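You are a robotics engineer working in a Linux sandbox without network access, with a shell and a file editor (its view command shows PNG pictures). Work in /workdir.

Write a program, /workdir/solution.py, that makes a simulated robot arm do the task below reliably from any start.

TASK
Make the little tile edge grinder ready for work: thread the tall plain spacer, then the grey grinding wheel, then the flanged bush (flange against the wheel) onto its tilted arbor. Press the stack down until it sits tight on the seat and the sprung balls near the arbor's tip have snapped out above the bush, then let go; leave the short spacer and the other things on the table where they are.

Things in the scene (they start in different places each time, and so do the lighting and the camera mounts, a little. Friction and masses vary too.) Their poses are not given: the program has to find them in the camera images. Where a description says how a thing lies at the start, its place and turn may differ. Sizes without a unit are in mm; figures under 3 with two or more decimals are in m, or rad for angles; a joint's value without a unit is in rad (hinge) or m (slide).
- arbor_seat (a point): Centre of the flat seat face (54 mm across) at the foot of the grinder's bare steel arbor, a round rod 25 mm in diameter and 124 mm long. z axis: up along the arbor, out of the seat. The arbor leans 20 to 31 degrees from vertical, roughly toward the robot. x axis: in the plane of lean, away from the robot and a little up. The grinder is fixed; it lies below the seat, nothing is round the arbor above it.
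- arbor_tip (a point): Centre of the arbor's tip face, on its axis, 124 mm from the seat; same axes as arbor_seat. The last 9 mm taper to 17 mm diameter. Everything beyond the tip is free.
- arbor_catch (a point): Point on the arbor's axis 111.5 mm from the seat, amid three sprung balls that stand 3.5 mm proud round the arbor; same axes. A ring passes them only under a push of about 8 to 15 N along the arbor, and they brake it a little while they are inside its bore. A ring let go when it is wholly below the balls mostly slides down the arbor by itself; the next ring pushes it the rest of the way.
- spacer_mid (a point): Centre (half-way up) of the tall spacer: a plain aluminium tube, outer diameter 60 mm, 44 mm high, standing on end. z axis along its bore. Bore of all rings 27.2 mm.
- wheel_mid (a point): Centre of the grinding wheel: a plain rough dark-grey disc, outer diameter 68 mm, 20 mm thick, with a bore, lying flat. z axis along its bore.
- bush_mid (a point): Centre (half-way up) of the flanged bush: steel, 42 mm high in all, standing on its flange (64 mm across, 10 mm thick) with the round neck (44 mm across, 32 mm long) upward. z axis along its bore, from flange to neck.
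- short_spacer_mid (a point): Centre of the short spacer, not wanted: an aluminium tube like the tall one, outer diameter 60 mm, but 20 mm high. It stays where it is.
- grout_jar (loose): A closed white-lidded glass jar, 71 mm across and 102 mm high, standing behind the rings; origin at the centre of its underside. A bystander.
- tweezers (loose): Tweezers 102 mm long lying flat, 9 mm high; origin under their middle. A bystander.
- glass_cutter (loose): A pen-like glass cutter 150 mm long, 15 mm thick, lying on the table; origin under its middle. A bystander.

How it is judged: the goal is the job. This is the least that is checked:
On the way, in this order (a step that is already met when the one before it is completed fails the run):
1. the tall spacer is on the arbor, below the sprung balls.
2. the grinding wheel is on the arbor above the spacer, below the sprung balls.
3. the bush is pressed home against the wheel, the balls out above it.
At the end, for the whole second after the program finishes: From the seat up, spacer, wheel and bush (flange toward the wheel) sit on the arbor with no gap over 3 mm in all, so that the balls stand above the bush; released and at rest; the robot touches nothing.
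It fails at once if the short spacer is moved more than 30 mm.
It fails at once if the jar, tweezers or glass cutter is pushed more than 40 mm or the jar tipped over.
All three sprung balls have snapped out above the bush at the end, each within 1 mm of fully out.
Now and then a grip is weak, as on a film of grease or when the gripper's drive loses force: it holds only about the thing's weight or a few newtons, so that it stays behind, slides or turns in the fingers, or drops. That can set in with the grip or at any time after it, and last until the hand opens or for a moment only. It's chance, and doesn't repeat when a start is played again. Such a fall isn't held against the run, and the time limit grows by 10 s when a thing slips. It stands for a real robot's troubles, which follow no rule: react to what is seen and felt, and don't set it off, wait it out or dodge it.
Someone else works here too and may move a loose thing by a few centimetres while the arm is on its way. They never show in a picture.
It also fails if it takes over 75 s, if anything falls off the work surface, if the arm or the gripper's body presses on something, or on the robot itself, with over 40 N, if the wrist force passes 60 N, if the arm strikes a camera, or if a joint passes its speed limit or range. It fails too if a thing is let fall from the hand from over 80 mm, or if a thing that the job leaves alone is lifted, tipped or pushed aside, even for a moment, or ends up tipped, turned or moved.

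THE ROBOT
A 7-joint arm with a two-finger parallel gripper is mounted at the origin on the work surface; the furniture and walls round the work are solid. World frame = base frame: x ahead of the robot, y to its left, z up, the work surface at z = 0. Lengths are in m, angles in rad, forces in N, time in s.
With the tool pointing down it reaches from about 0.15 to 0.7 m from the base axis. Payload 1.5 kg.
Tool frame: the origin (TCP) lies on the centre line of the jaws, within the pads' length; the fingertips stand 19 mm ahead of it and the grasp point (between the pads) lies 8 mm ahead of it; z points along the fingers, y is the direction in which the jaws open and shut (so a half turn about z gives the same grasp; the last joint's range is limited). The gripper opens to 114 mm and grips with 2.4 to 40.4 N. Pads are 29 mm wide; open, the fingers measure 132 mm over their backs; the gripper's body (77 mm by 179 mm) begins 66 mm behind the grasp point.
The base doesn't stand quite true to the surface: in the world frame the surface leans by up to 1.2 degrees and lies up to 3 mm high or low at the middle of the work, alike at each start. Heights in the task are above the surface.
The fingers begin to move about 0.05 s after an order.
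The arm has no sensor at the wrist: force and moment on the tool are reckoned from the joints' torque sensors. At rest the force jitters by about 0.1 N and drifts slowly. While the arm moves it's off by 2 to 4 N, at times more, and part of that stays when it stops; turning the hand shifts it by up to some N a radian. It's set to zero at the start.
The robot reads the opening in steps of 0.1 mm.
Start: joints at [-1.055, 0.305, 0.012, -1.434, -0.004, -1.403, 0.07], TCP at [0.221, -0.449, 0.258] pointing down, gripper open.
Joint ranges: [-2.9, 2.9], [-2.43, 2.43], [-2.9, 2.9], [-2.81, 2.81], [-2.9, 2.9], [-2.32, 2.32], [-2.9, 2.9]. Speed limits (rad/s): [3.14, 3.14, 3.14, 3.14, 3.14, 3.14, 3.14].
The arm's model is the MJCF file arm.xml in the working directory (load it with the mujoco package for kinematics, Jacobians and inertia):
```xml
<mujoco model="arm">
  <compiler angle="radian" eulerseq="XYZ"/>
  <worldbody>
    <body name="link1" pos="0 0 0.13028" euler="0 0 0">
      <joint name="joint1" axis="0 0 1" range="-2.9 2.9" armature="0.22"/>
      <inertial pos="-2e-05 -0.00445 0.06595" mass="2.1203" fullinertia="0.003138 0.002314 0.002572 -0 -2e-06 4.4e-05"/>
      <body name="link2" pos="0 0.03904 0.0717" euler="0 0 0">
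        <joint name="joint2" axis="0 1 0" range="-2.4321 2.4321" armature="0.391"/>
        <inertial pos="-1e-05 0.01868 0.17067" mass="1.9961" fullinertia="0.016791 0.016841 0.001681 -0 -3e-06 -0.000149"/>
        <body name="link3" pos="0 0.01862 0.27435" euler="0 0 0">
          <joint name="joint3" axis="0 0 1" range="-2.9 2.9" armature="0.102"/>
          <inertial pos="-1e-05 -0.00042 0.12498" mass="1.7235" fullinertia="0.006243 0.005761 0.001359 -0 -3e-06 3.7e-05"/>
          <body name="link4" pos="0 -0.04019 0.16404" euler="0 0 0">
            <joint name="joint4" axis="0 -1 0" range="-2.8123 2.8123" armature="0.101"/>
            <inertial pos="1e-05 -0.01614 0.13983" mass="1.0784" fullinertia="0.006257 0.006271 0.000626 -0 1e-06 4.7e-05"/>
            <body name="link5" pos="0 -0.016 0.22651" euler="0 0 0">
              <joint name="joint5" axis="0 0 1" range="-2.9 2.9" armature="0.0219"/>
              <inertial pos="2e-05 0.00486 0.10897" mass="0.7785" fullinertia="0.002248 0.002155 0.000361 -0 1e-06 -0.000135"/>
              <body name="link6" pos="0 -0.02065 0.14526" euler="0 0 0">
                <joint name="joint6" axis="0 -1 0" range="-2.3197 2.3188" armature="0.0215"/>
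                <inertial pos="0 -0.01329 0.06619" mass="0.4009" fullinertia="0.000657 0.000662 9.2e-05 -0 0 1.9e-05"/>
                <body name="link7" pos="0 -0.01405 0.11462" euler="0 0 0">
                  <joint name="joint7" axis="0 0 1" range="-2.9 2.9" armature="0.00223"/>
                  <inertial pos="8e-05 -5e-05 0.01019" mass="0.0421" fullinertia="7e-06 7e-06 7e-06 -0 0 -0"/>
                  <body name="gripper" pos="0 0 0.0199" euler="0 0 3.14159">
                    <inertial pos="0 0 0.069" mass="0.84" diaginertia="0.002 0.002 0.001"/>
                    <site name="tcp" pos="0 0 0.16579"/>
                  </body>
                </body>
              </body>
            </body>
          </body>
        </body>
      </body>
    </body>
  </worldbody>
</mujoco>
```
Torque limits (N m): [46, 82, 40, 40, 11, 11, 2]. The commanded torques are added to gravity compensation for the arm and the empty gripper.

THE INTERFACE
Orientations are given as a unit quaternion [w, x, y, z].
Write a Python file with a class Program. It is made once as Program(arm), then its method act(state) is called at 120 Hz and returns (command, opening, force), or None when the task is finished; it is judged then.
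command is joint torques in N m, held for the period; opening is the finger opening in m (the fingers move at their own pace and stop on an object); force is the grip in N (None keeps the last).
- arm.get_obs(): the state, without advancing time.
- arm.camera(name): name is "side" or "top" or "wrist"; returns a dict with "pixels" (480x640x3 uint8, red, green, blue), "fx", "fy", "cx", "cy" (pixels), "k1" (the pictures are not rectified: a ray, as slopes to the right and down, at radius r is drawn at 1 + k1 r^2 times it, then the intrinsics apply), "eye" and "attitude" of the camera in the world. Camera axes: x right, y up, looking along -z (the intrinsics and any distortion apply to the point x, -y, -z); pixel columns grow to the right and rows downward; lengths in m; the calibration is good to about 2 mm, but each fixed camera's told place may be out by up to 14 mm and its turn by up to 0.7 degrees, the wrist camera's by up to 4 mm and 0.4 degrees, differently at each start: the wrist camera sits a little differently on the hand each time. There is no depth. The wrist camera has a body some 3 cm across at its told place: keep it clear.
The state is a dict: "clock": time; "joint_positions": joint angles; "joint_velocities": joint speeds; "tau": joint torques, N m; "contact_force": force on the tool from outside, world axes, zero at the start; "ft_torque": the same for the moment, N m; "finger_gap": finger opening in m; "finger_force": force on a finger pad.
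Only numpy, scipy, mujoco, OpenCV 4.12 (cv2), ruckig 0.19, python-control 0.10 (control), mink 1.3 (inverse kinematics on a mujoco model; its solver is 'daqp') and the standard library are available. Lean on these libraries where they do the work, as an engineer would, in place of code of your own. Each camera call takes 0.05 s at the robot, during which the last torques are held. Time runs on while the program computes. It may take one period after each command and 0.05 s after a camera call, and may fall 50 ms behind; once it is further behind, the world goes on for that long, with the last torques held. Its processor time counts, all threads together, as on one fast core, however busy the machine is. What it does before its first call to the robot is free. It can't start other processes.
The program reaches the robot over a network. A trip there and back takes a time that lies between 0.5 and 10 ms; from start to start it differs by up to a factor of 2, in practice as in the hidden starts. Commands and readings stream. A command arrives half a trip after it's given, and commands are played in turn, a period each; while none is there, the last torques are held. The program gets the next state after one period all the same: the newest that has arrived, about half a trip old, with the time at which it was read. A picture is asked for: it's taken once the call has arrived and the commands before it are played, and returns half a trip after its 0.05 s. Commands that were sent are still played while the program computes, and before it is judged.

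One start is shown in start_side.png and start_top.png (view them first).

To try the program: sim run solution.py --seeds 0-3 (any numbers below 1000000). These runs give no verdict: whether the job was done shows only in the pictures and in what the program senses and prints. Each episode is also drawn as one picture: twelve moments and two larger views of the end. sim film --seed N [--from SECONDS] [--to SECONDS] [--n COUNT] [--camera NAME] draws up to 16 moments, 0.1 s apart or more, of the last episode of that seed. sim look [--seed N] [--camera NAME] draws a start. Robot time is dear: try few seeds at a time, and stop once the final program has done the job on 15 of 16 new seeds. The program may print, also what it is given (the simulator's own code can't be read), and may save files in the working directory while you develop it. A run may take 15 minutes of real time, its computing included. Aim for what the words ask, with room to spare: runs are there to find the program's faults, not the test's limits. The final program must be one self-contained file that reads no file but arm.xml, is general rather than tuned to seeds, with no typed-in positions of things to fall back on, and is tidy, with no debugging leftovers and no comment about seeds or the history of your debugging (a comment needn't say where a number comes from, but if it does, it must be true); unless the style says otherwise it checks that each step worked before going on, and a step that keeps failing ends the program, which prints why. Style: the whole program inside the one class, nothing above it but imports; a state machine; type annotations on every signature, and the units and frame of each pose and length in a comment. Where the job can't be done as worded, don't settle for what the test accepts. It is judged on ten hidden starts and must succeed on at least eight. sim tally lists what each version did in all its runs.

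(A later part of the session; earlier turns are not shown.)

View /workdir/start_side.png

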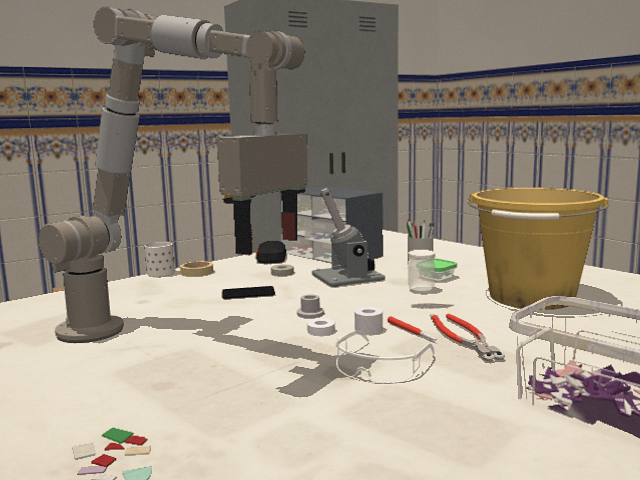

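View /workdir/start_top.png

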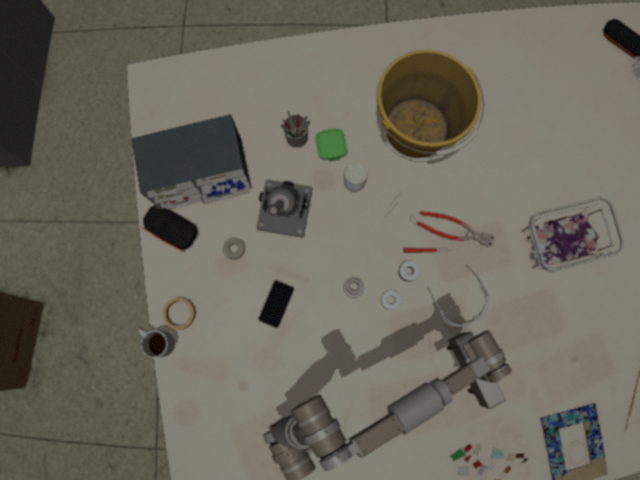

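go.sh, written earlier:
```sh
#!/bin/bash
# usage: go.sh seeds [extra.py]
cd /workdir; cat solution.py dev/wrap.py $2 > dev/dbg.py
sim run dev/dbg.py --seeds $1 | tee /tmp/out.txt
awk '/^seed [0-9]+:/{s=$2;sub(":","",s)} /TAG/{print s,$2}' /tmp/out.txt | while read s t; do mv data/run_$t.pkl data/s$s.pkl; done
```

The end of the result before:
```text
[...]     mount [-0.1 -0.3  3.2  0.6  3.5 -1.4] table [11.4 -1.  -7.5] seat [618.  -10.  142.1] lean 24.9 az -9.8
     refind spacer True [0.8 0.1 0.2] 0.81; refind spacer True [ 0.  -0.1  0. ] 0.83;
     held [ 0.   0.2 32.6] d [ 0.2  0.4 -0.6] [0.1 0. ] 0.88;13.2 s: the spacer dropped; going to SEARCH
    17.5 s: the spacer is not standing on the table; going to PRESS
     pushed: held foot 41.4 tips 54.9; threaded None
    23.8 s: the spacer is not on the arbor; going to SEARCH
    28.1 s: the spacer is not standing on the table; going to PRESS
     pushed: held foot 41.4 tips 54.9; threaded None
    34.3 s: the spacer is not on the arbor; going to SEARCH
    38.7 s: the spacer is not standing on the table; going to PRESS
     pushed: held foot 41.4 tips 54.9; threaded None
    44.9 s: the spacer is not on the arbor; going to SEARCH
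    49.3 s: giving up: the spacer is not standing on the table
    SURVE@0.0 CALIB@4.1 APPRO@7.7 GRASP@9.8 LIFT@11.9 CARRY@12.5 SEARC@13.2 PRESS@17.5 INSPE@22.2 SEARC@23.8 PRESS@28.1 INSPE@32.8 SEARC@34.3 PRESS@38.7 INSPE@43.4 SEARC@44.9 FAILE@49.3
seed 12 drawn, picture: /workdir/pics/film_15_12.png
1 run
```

```bash
cd /workdir; sim film --seed 6 --from 32.5 --to 35.5 --n 16 --camera wrist; sim film --seed 12 --from 12.8 --to 14.3 --n 16 --camera wrist; python - <<'E'
import sys,glob;sys.path.insert(0,'dev')
from rep import *
a=[cv2.imread(sorted(glob.glob(f'pics/part_*_{s}.png'))[-1]) for s in (6,12)];cv2.imwrite('/tmp/m2.png',np.vstack(a))
T=[]
for s in (6,12):
    P,L=load(s);T+=[c['pixels'][:,:,::-1] for c in P if c['state']=='SEARCH'][:3]
tile(T,3)
P,L=load(6);k=(L[:,0]>31.4)&(L[:,0]<34.2);print(np.c_[L[k][:,[0,11,12,13,18]],L[k][:,[17,4]]*1e3][::10])
E
```

View /tmp/m2.png

View /tmp/m.png

```text
picture: /workdir/pics/part_1_6.png
picture: /workdir/pics/part_2_12.png
[[ 31.41  -0.36  -0.47  -0.16  40.    66.18 272.87]
 [ 31.49  -1.34  -0.03   0.22  40.    66.18 271.02]
 [ 31.57  -1.41  -1.14  -1.29  40.    66.18 266.15]
 [ 31.66  -0.32  -0.3   -0.81   2.15  66.94 263.48]
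 [ 31.74  -4.49  -0.24   3.05   2.43  66.94 260.19]
 [ 31.82  -4.62  -1.43   3.57   2.43  66.82 256.7 ]
 [ 31.91  -5.59  -0.22   3.43   2.42  67.07 252.23]
 [ 31.99  -3.58  -0.02   3.55   2.31  66.94 248.36]
 [ 32.08  -4.45  -0.91   5.6    2.4   66.82 244.8 ]
 [ 32.16  -4.67  -0.39   5.08   2.4   66.82 241.19]
 [ 32.24  -3.65  -0.82   6.19   2.56  66.69 237.25]
 [ 32.33  -4.62  -0.15   3.76   2.39  67.84 232.08]
 [ 32.41  -3.8    0.39   2.54   2.4   67.97 227.49]
 [ 32.49  -3.53   1.05   1.53   2.39  67.33 223.56]
 [ 32.58  -3.81   1.15  -0.48   2.43  65.41 219.56]
 [ 32.66  -4.28   0.37  -0.62   2.4   63.74 215.8 ]
 [ 32.74  -4.23   0.72   1.42   2.4   62.85 212.42]
 [ 32.83  -1.75   1.69  -0.49   2.41  62.08 208.59]
 [ 32.91  -7.4    2.01   3.7    2.41  60.8  204.63]
 [ 32.99 -13.91   2.28   9.95   2.47  60.42 203.7 ]
 [ 33.08 -18.28   3.13  17.53   2.39  60.93 203.42]
 [ 33.16 -20.63   4.54  21.33   2.38  61.44 203.19]
 [ 33.24 -21.19   4.78  22.58   2.4   61.57 203.09]
 [ 33.33 -21.25   4.72  22.78   2.4   61.57 203.07]
 [ 33.41 -21.06   4.79  22.86   2.4   61.57 203.07]
 [ 33.49 -15.25   3.67  15.24   2.39  61.7  203.19]
 [ 33.58 -11.53   3.19   8.95   2.38  61.7  203.51]
 [ 33.66 -20.02   3.63   7.35  10.03  54.02 201.94]
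 [ 33.74 -12.98   2.59   8.56   2.37  57.73 202.73]
 [ 33.83  -8.29  -0.35   7.26   1.06  66.3  204.63]
 [ 33.91  -3.6    1.22   5.2    0.36  75.52 206.64]
 [ 33.99   0.01   1.34   4.88   0.    84.99 208.65]
 [ 34.08  -0.08   0.58   5.13   0.    90.75 208.73]
 [ 34.16   0.34   0.52   5.19   0.    91.78 208.72]]
```

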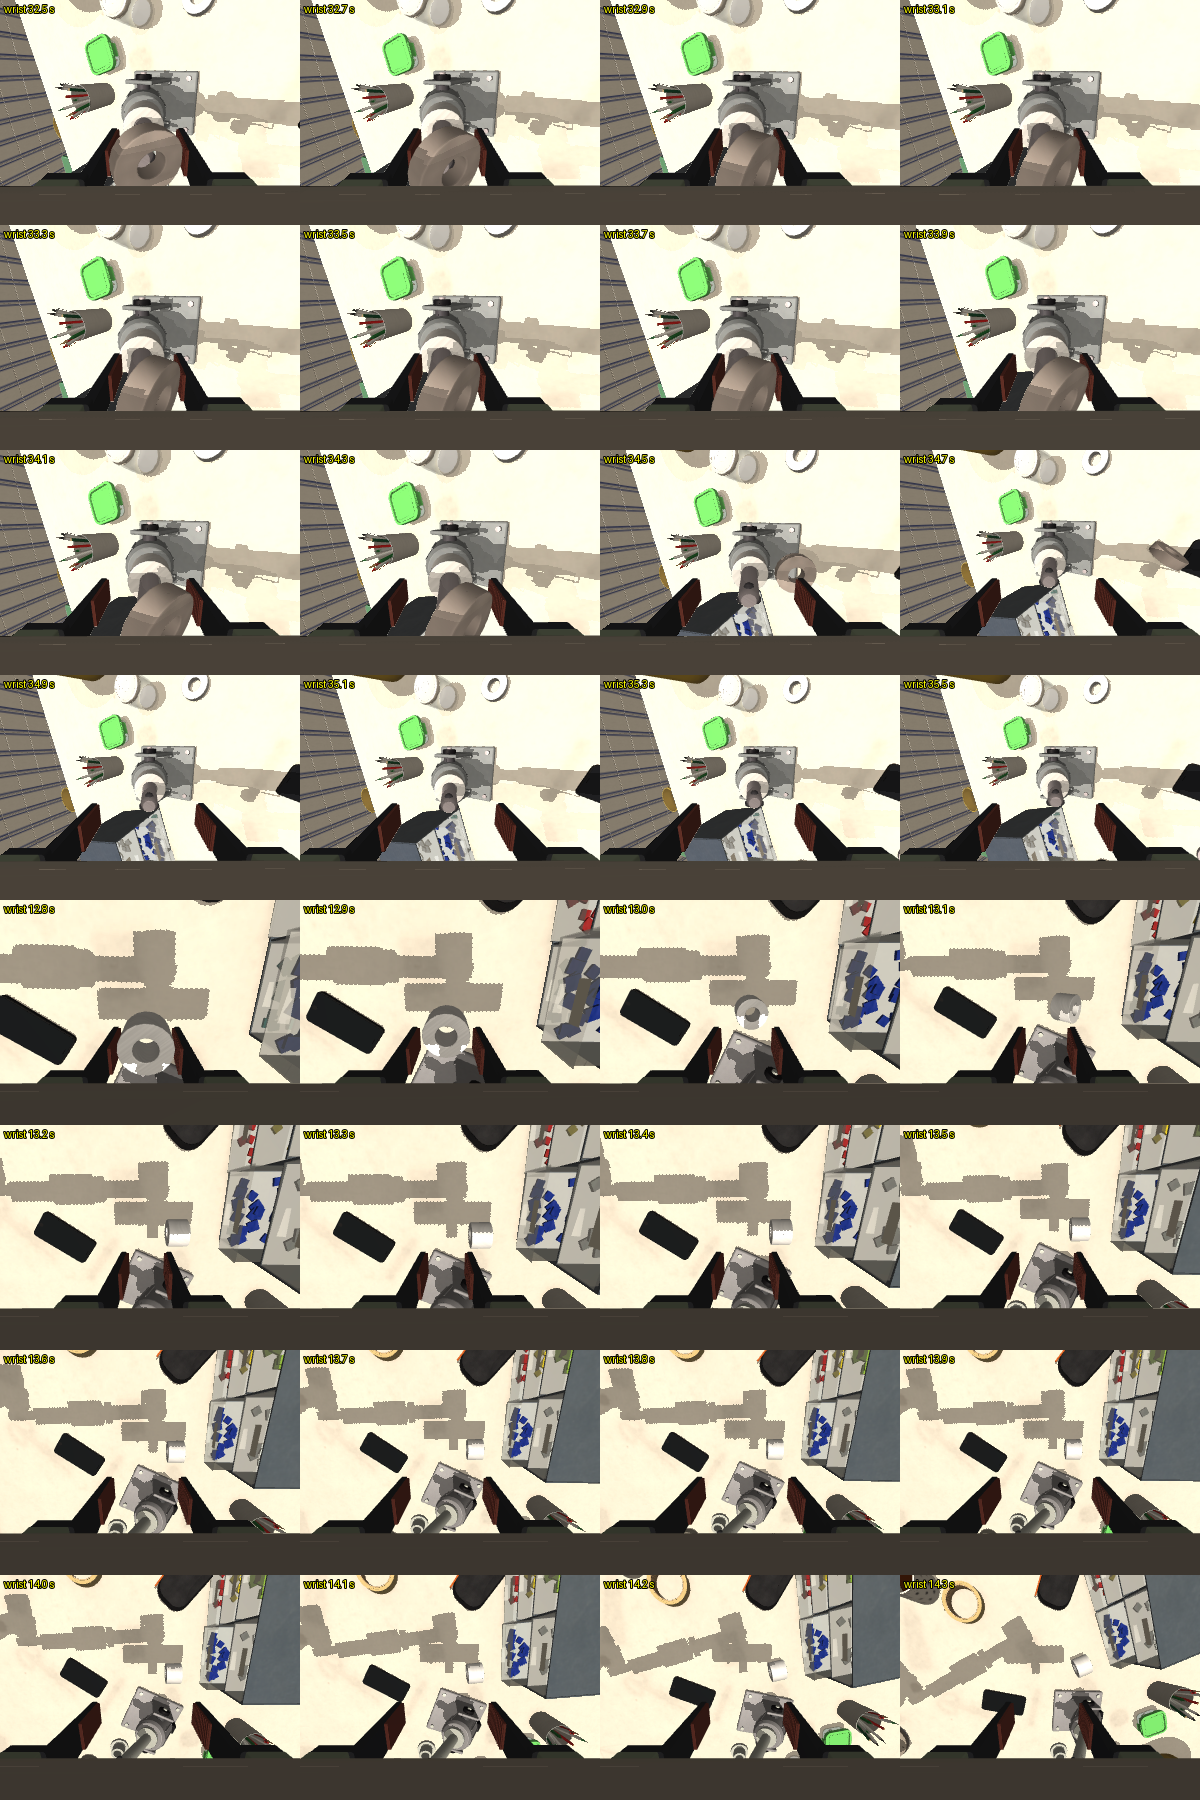

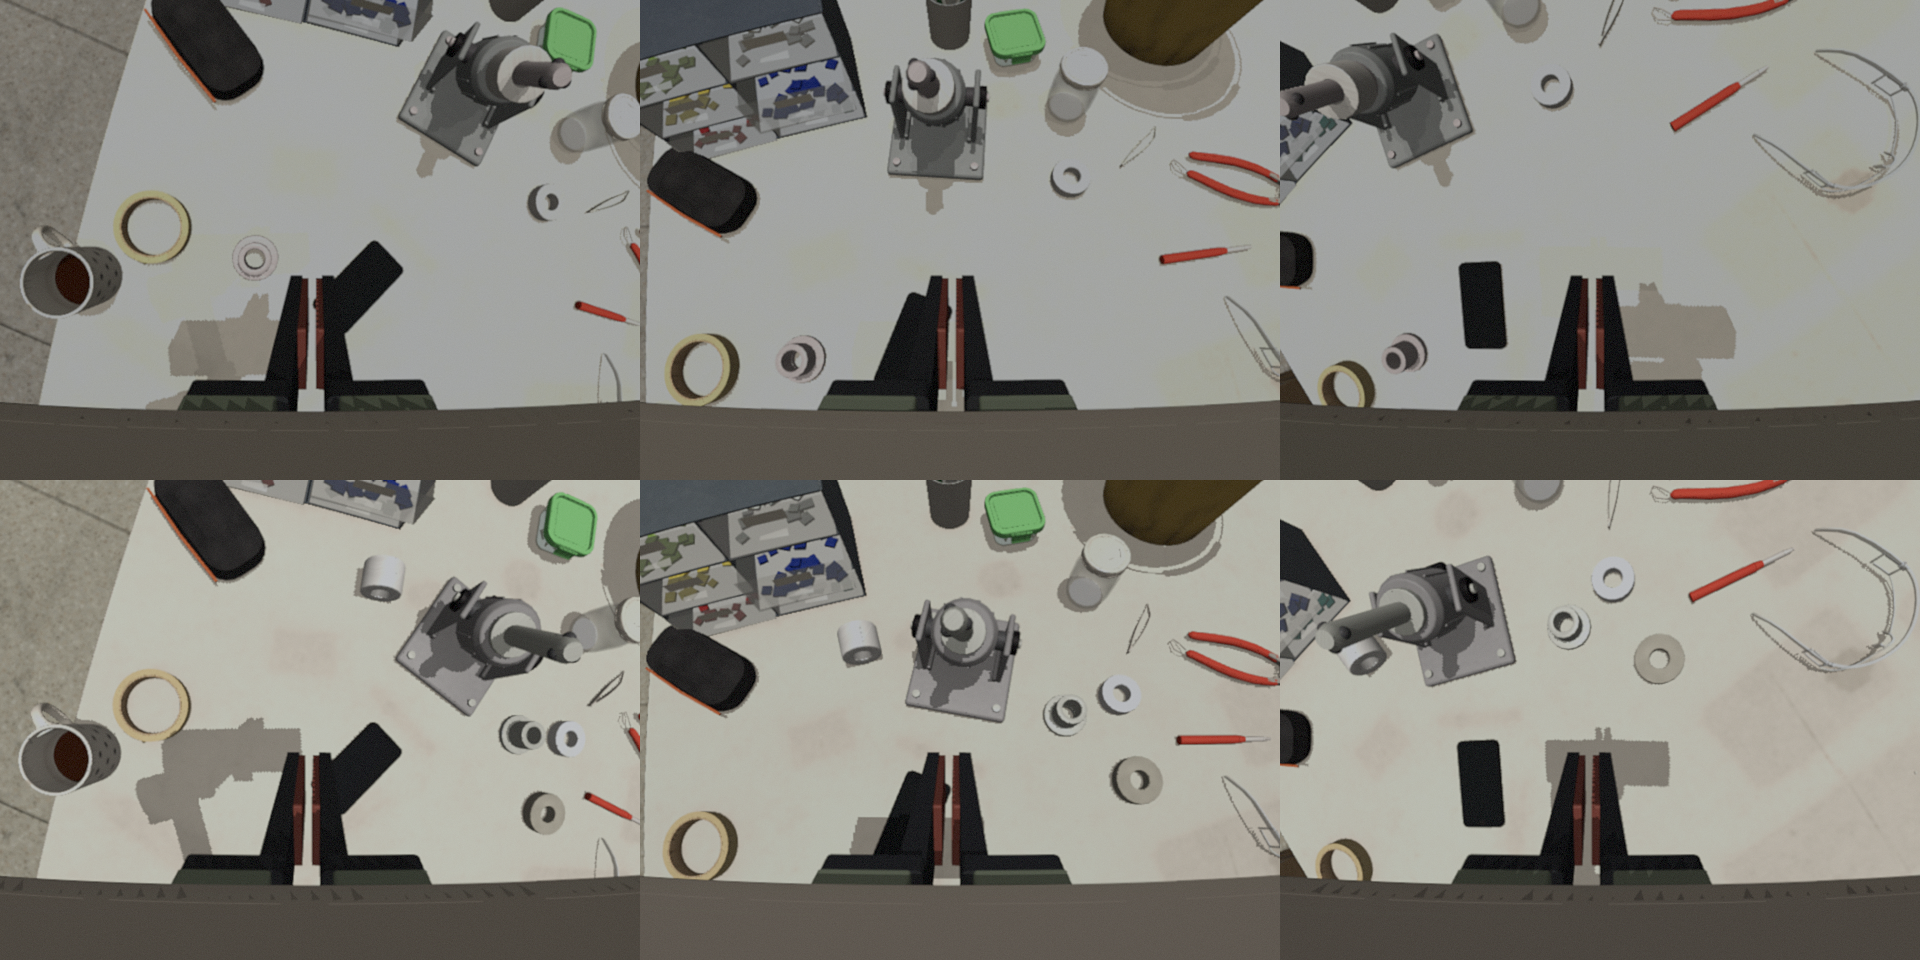

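```bash
cd /workdir; PYTHONPATH=dev:$PYTHONPATH python - <<'E'
from ed import *
rep("        THREAD = auto()\n","        ALIGN = auto()\n        ENGAGE = auto()\n        REGRIP = auto()\n        SLIDE = auto()\n")
rep("            self.State.THREAD: self._thread,\n","""            self.State.ALIGN: self._align,
            self.State.ENGAGE: self._engage,
            self.State.REGRIP: self._regrip,
            self.State.SLIDE: self._slide,
""")
between("    def _lift(","    def _inspect(",'''    def _lift(self) -> Steps:
        """Lifts the ring a little and checks that it came along."""
        yield from self._move(self._grasp_pose(self.pose[5], 0.03))
        seen = self._find_held((yield from self._look()), 0.03)
        if seen is None or not self._gripping():
            yield from self._release()
            return self._retry(self.State.GRASP, f"the {self.ring} stayed behind")
        slip = (seen.foot - self.held.foot)[2]  # m, tool z
        self.held = seen
        if slip > 0.003 or np.arccos(-seen.axis[2]) > 0.1 or not self._squeezing():
            return self._retry(self.State.PUT_BACK, f"the grip on the {self.ring} is weak")
        return self.State.CARRY

    def _carry(self) -> Steps:
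        """Brings the ring in line with the arbor, a little beyond its tip."""
        gate = self._ring_at(self.TIP_LEVEL + 0.03, self._thread_yaw())

        def trouble() -> bool:
            return not self._gripping() or (self._over_ring_place() and not self._squeezing())

        if (yield from self._move(self._overhead(self.pose), gate, speed=0.35, stop=trouble)):
            return self.State.ALIGN
        if self._gripping():
            return self._retry(self.State.PUT_BACK, f"the grip on the {self.ring} is weak")
        return self._retry(self.State.SEARCH, f"the {self.ring} dropped")

    def _align(self) -> Steps:
        """Measures how the ring sits in the fingers and centres its bore over the tip."""
        seen = self._find_held((yield from self._look()), 0.03)
        if not self._gripping():
            return self._retry(self.State.INSPECT, f"the {self.ring} dropped")
        self.held = seen or self.held
        if seen is None or np.arccos(-seen.axis[2]) > 0.35:
            return self._retry(self.State.PUT_BACK, f"the {self.ring} turned in the fingers")
        if not (yield from self._move(self._ring_at(self.TIP_LEVEL + 0.004, self._thread_yaw()),
                                      speed=0.12, stop=lambda: not self._gripping())):
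            return self._retry(self.State.INSPECT, f"the {self.ring} dropped")
        return self.State.ENGAGE

    def _engage(self) -> Steps:
        """Pushes the ring just over the balls and checks that it went, and not only the fingers."""
        yield from self._push_to(self._ring_at(self.BALL_LEVEL - 0.009, self._thread_yaw()))
        view = yield from self._look()
        seen = self._find_held(view, -0.025)
        if seen is None:
            return self._retry(self.State.INSPECT, f"lost sight of the {self.ring} at the tip")
        if self._level(view.tcp + view.tool @ seen.foot) > self.BALL_LEVEL - 0.002:
            return self._retry(self.State.REGRIP, f"the {self.ring} did not pass the balls")
        return self.State.SLIDE

    def _regrip(self) -> Steps:
        """Grips the ring afresh where it rests on the balls, keeping it caged meanwhile."""
        yield from self._fingers(self._grip_width() + 0.012)
        yield from self._move(self._ring_at(self.BALL_LEVEL + 0.003, self._thread_yaw()))
        yield from self._fingers(self._grip_width() - 0.02)
        if not self._gripping():
            return self._retry(self.State.INSPECT, f"the fingers missed the {self.ring}")
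        return self.State.ENGAGE

    def _slide(self) -> Steps:
        """Pushes the ring home, or as far as the palm may go toward the arbor's tip."""
        level = max(self.HOME_LEVEL[self.ring] - 0.01, self.LOWEST_TCP - self.held.foot[2])  # m
        yield from self._push_to(self._ring_at(level, self._thread_yaw()))
        return self.State.INSPECT

''')
rep("self.TIP_LEVEL + 0.007 + self.PALM - self.FINGERTIP)","self.LOWEST_TCP - self.FINGERTIP)")
rep('''    FULL_OPENING = 0.114''','''    LOWEST_TCP = TIP_LEVEL + 0.007 + PALM  # level that keeps the palm off the tip, m
    FULL_OPENING = 0.114''')
rep("        away = np.linalg.norm((self.tcp - ring.foot)[:2]) > 0.03  # m\n","        away = not self._over_ring_place()\n")
between("        if away:\n","        yield from self._move(place, speed=0.05",'''        detour = [self._overhead(self.pose), self._overhead(place)] if away else []
        if not (yield from self._move(*detour, self._shifted(place, 0.02 * self.UP), speed=0.35,
                                      stop=lambda: not self._gripping())):
            return self._retry(self.State.APPROACH, f"the {self.ring} dropped")
''')
between("    def _search(","    # ---------------------------------------------------------------- poses",'''    def _search(self) -> Steps:
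        """Looks over the work area for a lost ring; failing that, it may hang on the arbor."""
        self.opening = self.FULL_OPENING
        yield from self._move(self._overhead(self.pose))
        for stations in (self.FAR_STATIONS, self.NEAR_STATIONS):
            views = yield from self._scan(stations)
            found = self._find_standing(views, *self.WORK_AREA)
            self.things.update(found)
            self.survey_views += views
            if self.ring in found:
                return self.State.APPROACH
        return self._retry(self.State.PRESS, f"the {self.ring} is not standing on the table")

''')
between("    def _scan(","            yield from self._move(pose)",'''    def _scan(self, stations: Sequence[tuple[float, ...]]) -> Steps:
        """Returns views from the stations, high above the work, nearest end first."""
        views = []
        self.opening = 0.004  # m: shut fingers hide less
        for reach, heading, out, left in stations if self.pose[1] < 0 else stations[::-1]:
            x, y = np.cos(heading), np.sin(heading)
            pose = np.array([reach * x, reach * y, 0.35,  # m, world
                             left * x + out * y, left * y - out * x, heading])  # rad, world
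''')
rep('''    MATCH = 0.5 ''','''    # Look-outs: the TCP's reach (m), its heading, and its outward and leftward tilt (rad), world.
    FAR_STATIONS = ((0.42, -0.45, 0.25, 0.15), (0.42, 0.0, 0.55, 0.0), (0.42, 0.45, 0.3, -0.15))
    NEAR_STATIONS = ((0.28, -0.7, 0.0, 0.0), (0.28, 0.0, 0.0, 0.0), (0.28, 0.7, 0.0, 0.0))
    MATCH = 0.5 ''')
rep("yield from self._scan()","yield from self._scan(self.FAR_STATIONS)")
rep('''    # ---------------------------------------------------------------- pictures''','''    def _squeezing(self) -> bool:
        return self.sensed["finger_force"] > self.GRIP_FORCE / 4

    def _over_ring_place(self) -> bool:
        """Whether the hand is above the place where the ring stood."""
        return np.linalg.norm((self.tcp - self.things[self.ring].foot)[:2]) < 0.03  # m

    # ---------------------------------------------------------------- pictures''')
between("    def _find_held(","        x, y, z = view.tool.T",'''    def _find_held(self, view: View, slip: float) -> Body | None:
        """The ring between the pads (m, tool), which may have slid by up to slip (m, tool z)."""
''')
between("        # Ranges of the top's","            axes = np.sin(turn)",'''        # How far the top may be off along tool x and z (m), and the turn about tool y (rad).
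        for sideways, slid, turning in ((0.0045, 0.0, 0.01), (0.016, slip, 0.6)):
            dx, dz, turn = (a[..., None] for a in np.meshgrid(
                np.arange(-sideways, sideways, 0.0015),
                np.arange(min(slid, 0) - 0.0045, max(slid, 0) + 0.0045, 0.0025),
                np.arange(-turning, turning, 0.1)))
''')
rep('''            if self._match([view], ring) > self.MATCH:
                return self._in_tool(ring, view.tcp, view.tool)
        return None
''','''            if (match := self._match([view], ring)) > best:
                found, best = self._in_tool(ring, view.tcp, view.tool), match
            if best > self.SURE_MATCH:
                break
        return found
''')
rep('''        # How far the top may be off''','''        found, best = None, 0.9 * self.MATCH
        # How far the top may be off''')
rep('''        ring = max(rings, key=lambda ring: self._match([view], ring))
        return ring if self._match([view], ring) > 0.9 * self.MATCH else None''','''        rings = [ring for ring in rings if self._level(ring.foot) > home - 0.008
                 and self._match([view], ring) > 0.9 * self.MATCH]
        return max(rings, key=lambda ring: self._match([view], ring), default=None)''')
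rep('''        yield from self._wait(0.15)
        self.yielding = True
        unloaded = self.force @ axis  # N
''','''        if not self.yielding:
            yield from self._wait(0.1)
            self.free_force = self.force.copy()
        self.yielding, self.parked = True, False
''')
rep("felt = self.force @ axis - unloaded","felt = (self.force - self.free_force) @ axis  # N")
rep('''        self.link_speed = np.zeros(7)''','''        self.free_force = np.zeros(3)  # its reading just before contact, N, world
        self.link_speed = np.zeros(7)''')
rep("        back = self.TIP_LEVEL + 0.025 + self.FINGERTIP - self._level(self.pose[:3])  # m","        back = max(self.TIP_LEVEL + 0.025 + self.FINGERTIP - self._level(self.pose[:3]), 0.0)  # m")
save()
E
sed -i 's/def _find_held(s,v):/def _find_held(s,v,sl):/; s/super()._find_held(v)/super()._find_held(v,sl)/' dev/wrap.py dev/dry.py
sed -i "s/in('LIFT','THREAD')/in('LIFT','THREAD','ALIGN','ENGAGE')/; s/p._find_held(v)/p._find_held(v,-.025 if c['state']=='ENGAGE' else .03)/" dev/ev.py dev/show.py
sed -i 's/finger_gap=0.114,/finger_gap=0.114,finger_force=40,/' dev/plant.py; sed -i "s/'THREAD'/'ENGAGE'/" dev/injC.py
export OMP_NUM_THREADS=1 OPENBLAS_NUM_THREADS=1; python dev/dry.py 0.003 1 | grep -v cpu | tail -5 && dev/go.sh 6 dev/injC.py
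```

```text
17.6 State.ENGAGE [ 0.54  0.11  0.28  0.11 -0.41 -1.31] [0.   0.11 0.   0.07 0.   0.18 0.01] 2.3
18.2 s: giving up: the spacer did not pass the balls
18.2 State.FAILED [ 0.55  0.12  0.27  0.11 -0.41 -1.31] [0.   0.08 0.   0.06 0.   0.14 0.  ] 1.5
{'spacer': array([ 642.41, -129.82,   -0.77]), 'bush': array([497.89, 306.28,  -2.69]), 'wheel': array([ 473.46, -113.59,   -3.06]), 'short spacer': array([ 461.86, -270.53,   -3.52]), 'arbor': array([601.47, 131.8 , 142.02])} [ 2.96 -2.11  0.98  3.42  0.55  1.98] [13.83  0.32 -9.61]
[0.62 0.16 0.1 ]
seed 6: ran (49.87 s, 1.33 s of it while the program computed)
  peaks (forces smoothed over 0.04 s; joint_speed as a share of its limit): {'wrist_N': 30.01, 'joint_speed': 0.69}
  printed:
    TAG 112689774
    jars [ 775.5 -181.8] survey {'bush': 0.8, 'wheel': 0.76, 'spacer': 0.69, 'short spacer': 0.58, 'arbor': 0.81}
    mount [-1.2 -1.4  3.8  3.1  1.5  2. ] table [ 5.4 -0.4 -4.7] seat [707.7  28.6 140. ] lean 31.2 az -6.6
     refind spacer True [0.1 0.  0.4] 0.81; refind spacer True [0.1 0.2 0. ] 0.81;
     held [ 0.3  0.2 32.6] d [ 0.2 -0.6 -0.7] [ 0.1 -0. ] 0.90;
     held [ 0.5  0.1 32.3] d [ 0.1 -0.1 -0.3] [ 0.1 -0. ] 0.84; pushed: held foot 103.4 tips 116.7;
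     held [ 0.8  0.4 19.9] d [  0.4   0.3 -12.5] [2. 0.] 0.88;15.6 s: the spacer did not pass the balls; going to REGRIP
     pushed: held foot 101.9 tips 115.2;
     held [ 0.8  0.7 31.3] d [ 0.4  0.6 -1. ] [ 8. -0.] 0.79; pushed: held foot 41.5 tips 54.8; threaded -2.2 [-1.2  0.2 -0.7] 0.87
     refind wheel True [-0.  -0.4  0.1] 0.82; refind wheel True [-0.1 -0.  -0. ] 0.88;
     held [-0.3  0.  24.3] d [ 0.2 -0.6  0.1] [-0.8 -0. ] 0.93;
     held [-0.3  0.1 24.1] d [-0.   0.1 -0.2] [-0.6  0. ] 0.78; pushed: held foot 103.4 tips 108.5;
     held [ 0.9  0.7 11.9] d [  1.3   0.6 -12.2] [-1.9 -0. ] 0.74;29.2 s: the wheel did not pass the balls; going to REGRIP
     pushed: held foot 101.9 tips 107.0;
     held [-0.8  1.3 22.4] d [-0.5  1.2 -1.7] [-5.4  0. ] 0.58; pushed: held foot 96.0 tips 101.1; threaded 97.1 [-0.4  0.2 -0.2] 0.76
    33.0 s: the wheel is not below the balls; going to PRESS
     pushed: held foot 59.7 tips 64.8; threaded 41.8 [-1.   0.1 -0.6] 0.82
     refind bush True [-0.2  0.4 -0.1] 0.88; refind bush True [ 0. -0.  0.] 0.88;
     held [-0.   0.1 34.2] d [-0.7 -0.4  1. ] [0.2 0. ] 0.91;
     held [-0.1  0.1 34.4] d [-0.  -0.   0.2] [ 0. -0.] 0.82; pushed: held foot 102.1 tips 117.5;
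     held [ 0.5  0.1 30.4] d [ 0.6 -0.  -4. ] [0.5 0. ] 0.79; pushed: held foot 59.3 tips 74.7; threaded 62.1 [-1.1  0.1 -0.6] 0.85
    48.6 s: the stack is home
    SURVE@0.0 CALIB@4.1 APPRO@7.3 GRASP@9.5 LIFT@11.6 CARRY@12.2 ALIGN@13.8 ENGAG@14.5 REGRI@15.6 ENGAG@16.5 SLIDE@17.2 INSPE@18.7 APPRO@20.0 GRASP@22.3 LIFT@24.2 CARRY@24.9 ALIGN@27.5 ENGAG@28.1 REGRI@29.2 ENGAG@30.1 SLIDE@30.8 INSPE@31.8 PRESS@33.0 INSPE@36.3 APPRO@37.8 GRASP@39.7 LIFT@41.6 CARRY@42.3 ALIGN@44.2 ENGAG@44.9 SLIDE@45.9 INSPE@47.3 DONE@48.6
seed 6 drawn, picture: /workdir/pics/film_16_6.png
1 run
```

```bash
cd /workdir; PYTHONPATH=dev:$PYTHONPATH python - <<'E'
from ed import *
rep('''        if self._level(view.tcp + view.tool @ seen.foot) > self.BALL_LEVEL - 0.002:
            return self._retry(self.State.REGRIP, f"the {self.ring} did not pass the balls")
''','''        level = self._level(view.tcp + view.tool @ seen.foot)  # m
        if level > self.BALL_LEVEL - 0.002:
            return self._retry(self.State.REGRIP, f"the {self.ring} did not pass the balls")
        if np.linalg.norm(seen.axis - self.held.axis) > 0.04:  # rad: askew, it would jam
            self.held = seen
            yield from self._move(self._ring_at(level, self._thread_yaw()), speed=0.1)
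''')
save()
E
cat > dev/injB.py <<'E'
    done=set();weak=False;t0=0
    def inject(s,r,st):
        n=s.state.name
        if s.ring not in s.done and ((s.ring=='spacer' and n=='LIFT') or (s.ring=='wheel' and n=='CARRY' and s.tcp[2]>.25) or (s.ring=='bush' and n=='CARRY' and s.tcp[2]>.12)): s.done.add(s.ring);s.weak=True;s.t0=st['clock']
        if r[1]>s._grip_width(): s.weak=False
        if s.weak and s.ring!='bush': return (r[0],s._grip_width()+.003 if st['clock']-s.t0<(.2 if s.ring=='spacer' else .2) else r[1],r[2])
        return (r[0],r[1],2.4 if s.weak else r[2])
E
cat > dev/injA.py <<'E'
    done=set();weak=False;t0=0
    def inject(s,r,st):
        n=s.state.name
        if s.ring not in s.done and ((s.ring=='wheel' and n=='LIFT') or (s.ring!='wheel' and n=='CARRY' and not s._over_ring_place())): s.done.add(s.ring);s.weak=True;s.t0=st['clock']
        if r[1]>s._grip_width(): s.weak=False
        if s.weak and s.ring=='wheel': return (r[0],s._grip_width()+.003 if st['clock']-s.t0<.35 else r[1],r[2])
        return (r[0],r[1],2.4 if s.weak else r[2])
E
dev/go.sh 12 dev/injB.py; dev/go.sh 9 dev/injA.py
```

```text
seed 12: ran (62.8 s, 1.81 s of it while the program computed)
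  peaks (forces smoothed over 0.04 s; joint_speed as a share of its limit): {'wrist_N': 27.88, 'joint_speed': 0.67}
  printed:
    TAG 346772563
    jars [ 765.6 -213.6] survey {'wheel': 0.84, 'short spacer': 0.81, 'spacer': 0.8, 'bush': 0.74, 'arbor': 0.76}
    mount [-0.1 -0.2  3.1  0.8  3.4 -1.4] table [11.9 -1.3 -7.7] seat [617.9 -10.  142.2] lean 24.9 az -9.9
     refind spacer True [ 0.9 -0.1  0.3] 0.79; refind spacer True [-0.  0. -0.] 0.83;
     held [ 0.1  0.3 59.8] d [ 0.3  0.4 26.6] [-0.4 -0. ] 0.91;12.7 s: the grip on the spacer is weak; going to PUT_BACK
     refind spacer True [1.2 0.  0. ] 0.85;
     held [ 0.   0.2 32.8] d [ 0.3  0.9 -0.7] [-0.1 -0. ] 0.86;
     held [-0.3 -0.  32.9] d [-0.3 -0.2  0.1] [-0.2  0. ] 0.86; pushed: held foot 101.6 tips 115.5;
     held [ 0.1  0.  32.6] d [ 0.4  0.1 -0.3] [0. 0.] 0.80; pushed: held foot 41.0 tips 54.9; threaded -2.6 [-0.9 -0.1 -0.4] 0.79
     refind wheel True [0.5 0.5 0.6] 0.89; refind wheel True [0.1 0.  0. ] 0.93;
     held [ 1.2 -1.9 52.8] d [ 1.4 -1.2 28.7] [-1.1  0. ] 0.92;28.0 s: the wheel stayed behind; going to GRASP
     refind wheel True [-2.7  1.6 -0. ] 0.92;
     held [ 0.9 -0.1 24. ] d [ 0.3  0.4 -0.5] [-1. -0.] 0.95;31.1 s: the grip on the wheel is weak; going to PUT_BACK
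    31.4 s: the wheel dropped; going to APPROACH
     refind wheel True [19.6 17.3  0.2] 0.87; refind wheel True [-0.   0.2 -0. ] 0.95;
     held [-0.  -0.1 23.7] d [ 0.3 -0.  -0.4] [-1. -0.] 0.96;
     held [-0.2  0.1 23.7] d [-0.1  0.1 -0. ] [-0.9  0. ] 0.91; pushed: held foot 101.2 tips 105.9;
     held [-0.  -0.1 23.5] d [ 0.1 -0.1 -0.2] [-0.8  0. ] 0.76; pushed: held foot 50.2 tips 55.0; threaded 42.9 [-1.1  0.5 -0.5] 0.79
     refind bush True [-0.1 -0.1 -0. ] 0.80; refind bush True [-0.1 -0.1 -0. ] 0.83;
     held [-0.4  0.1 37.3] d [-0.8 -0.2  4.1] [0.9 0. ] 0.88;47.0 s: the grip on the bush is weak; going to PUT_BACK
     refind bush True [ 0.7 -1.5  0. ] 0.85;
     held [ 0.4  0.1 33.2] d [-0.3 -0.9 -0.2] [ 0.6 -0. ] 0.92;51.3 s: the grip on the bush is weak; going to PUT_BACK
     refind bush True [ 0.4 -0.5  0. ] 0.84;
     held [-0.   0.1 33.3] d [-0.2 -0.5 -0.2] [0.6 0. ] 0.88;
     held [-0.   0.  33.3] d [-0.  -0.1  0. ] [0.5 0. ] 0.86; pushed: held foot 101.9 tips 116.2;
     held [ 0.   0.1 33.2] d [ 0.1  0.  -0.1] [0.6 0. ] 0.93; pushed: held foot 63.8 tips 78.2; threaded 60.8 [-0.9  0.2 -0.4] 0.87
    61.5 s: the stack is home
    SURVE@0.0 CALIB@4.2 APPRO@7.9 GRASP@9.9 LIFT@12.1 PUT_B@12.7 GRASP@14.1 LIFT@16.0 CARRY@16.7 ALIGN@18.2 ENGAG@18.9 SLIDE@19.9 INSPE@21.4 APPRO@22.8 GRASP@24.7 LIFT@26.6 GRASP@28.0 LIFT@29.5 CARRY@30.2 PUT_B@31.1 APPRO@31.4 GRASP@32.7 LIFT@34.6 CARRY@35.3 ALIGN@37.2 ENGAG@37.9 SLIDE@39.0 INSPE@40.3 APPRO@41.6 GRASP@44.5 LIFT@46.4 PUT_B@47.0 GRASP@48.3 LIFT@50.2 CARRY@50.8 PUT_B@51.3 GRASP@53.0 LIFT@54.9 CARRY@55.5 ALIGN@57.1 ENGAG@57.8 SLIDE@58.9 INSPE@60.2 DONE@61.5
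seed 12 drawn, picture: /workdir/pics/film_17_12.png
1 run
seed 9: ran (47.93 s, 1.3 s of it while the program computed)
  peaks (forces smoothed over 0.04 s; joint_speed as a share of its limit): {'wrist_N': 29.37, 'joint_speed': 0.7}; upsets: ['spacer was moved 22 mm at 9.2 s']
  printed:
    TAG 519464800
    jars [ 780.5 -193. ] survey {'wheel': 0.85, 'spacer': 0.81, 'bush': 0.79, 'short spacer': 0.61, 'arbor': 0.79}
    mount [-1.5 -1.4  1.4 -3.4 -1.  -0.4] table [ 9.4 -1.9 -6.3] seat [602.9 -71.1 140.8] lean 28.4 az 16.0
     refind spacer True [-18.1 -10.9  -0.1] 0.82; refind spacer True [-0.1  0.  -0. ] 0.78;
     held [-0.5 -0.1 32.9] d [ 0.3 -0.8 -0.3] [-0.2 -0. ] 0.90;
     held [-0.6 -0.1 32.8] d [-0.1  0.  -0.1] [ 0.2 -0. ] 0.85; pushed: held foot 103.6 tips 117.4;
     held [-11.8  -0.1  20.9] d [-11.2  -0.1 -12. ] [20.8  0. ] 0.94;16.3 s: the spacer did not pass the balls; going to REGRIP
     pushed: held foot 105.6 tips 119.4;
     held [ 4.6  0.6 33.8] d [5.2 0.6 1. ] [15.1 -0. ] 0.91; pushed: held foot 40.0 tips 52.4; threaded -1.4 [-1.   0.1 -0.5] 0.92
     refind wheel True [ 0.3 -0.1  0.1] 0.90; refind wheel True [0.1 0.  0. ] 0.94;
     held [-2.7 -0.8 57.3] d [-2.4 -1.5 33.1] [18.6 -0. ] 0.50;27.3 s: the wheel stayed behind; going to GRASP
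     refind wheel True [0.8 0.2 0. ] 0.91;
     held [-0.4 -0.2 24. ] d [ 0.3 -0.8 -0.4] [-1.  0.] 0.94;
     held [-0.6 -0.  24.3] d [-0.2  0.2  0.3] [-0.8 -0. ] 0.88; pushed: held foot 101.5 tips 106.8;
     held [-0.6 -0.  24.2] d [ 0.1  0.  -0.1] [-0.9  0. ] 0.85; pushed: held foot 49.7 tips 55.0; threaded 41.8 [-1.   0.2 -0.5] 0.78
     refind bush True [ 0.6 -0.1  0. ] 0.80; refind bush True [0.2 0.1 0. ] 0.83;
     held [ 0.7 -0.3 33.2] d [-0. -1.  0.] [0.1 0. ] 0.90;
     held [ 0.4 -0.  33.4] d [-0.2  0.2  0.2] [ 0. -0.] 0.88; pushed: held foot 101.4 tips 115.8;
     held [ 0.  -0.1 29.8] d [-0.4 -0.  -3.6] [ 0.4 -0. ] 0.91; pushed: held foot 59.5 tips 73.9; threaded 61.3 [-1.2  1.  -0.6] 0.85
    46.6 s: the stack is home
    SURVE@0.0 CALIB@4.1 APPRO@7.5 GRASP@9.8 LIFT@11.8 CARRY@12.5 ALIGN@14.6 ENGAG@15.3 REGRI@16.3 ENGAG@17.3 SLIDE@19.6 INSPE@21.1 APPRO@22.5 GRASP@24.2 LIFT@26.0 GRASP@27.3 LIFT@28.8 CARRY@29.4 ALIGN@31.1 ENGAG@31.7 SLIDE@32.8 INSPE@34.2 APPRO@35.5 GRASP@37.5 LIFT@39.4 CARRY@40.1 ALIGN@42.3 ENGAG@42.9 SLIDE@44.0 INSPE@45.4 DONE@46.6
seed 9 drawn, picture: /workdir/pics/film_18_9.png
1 run
```

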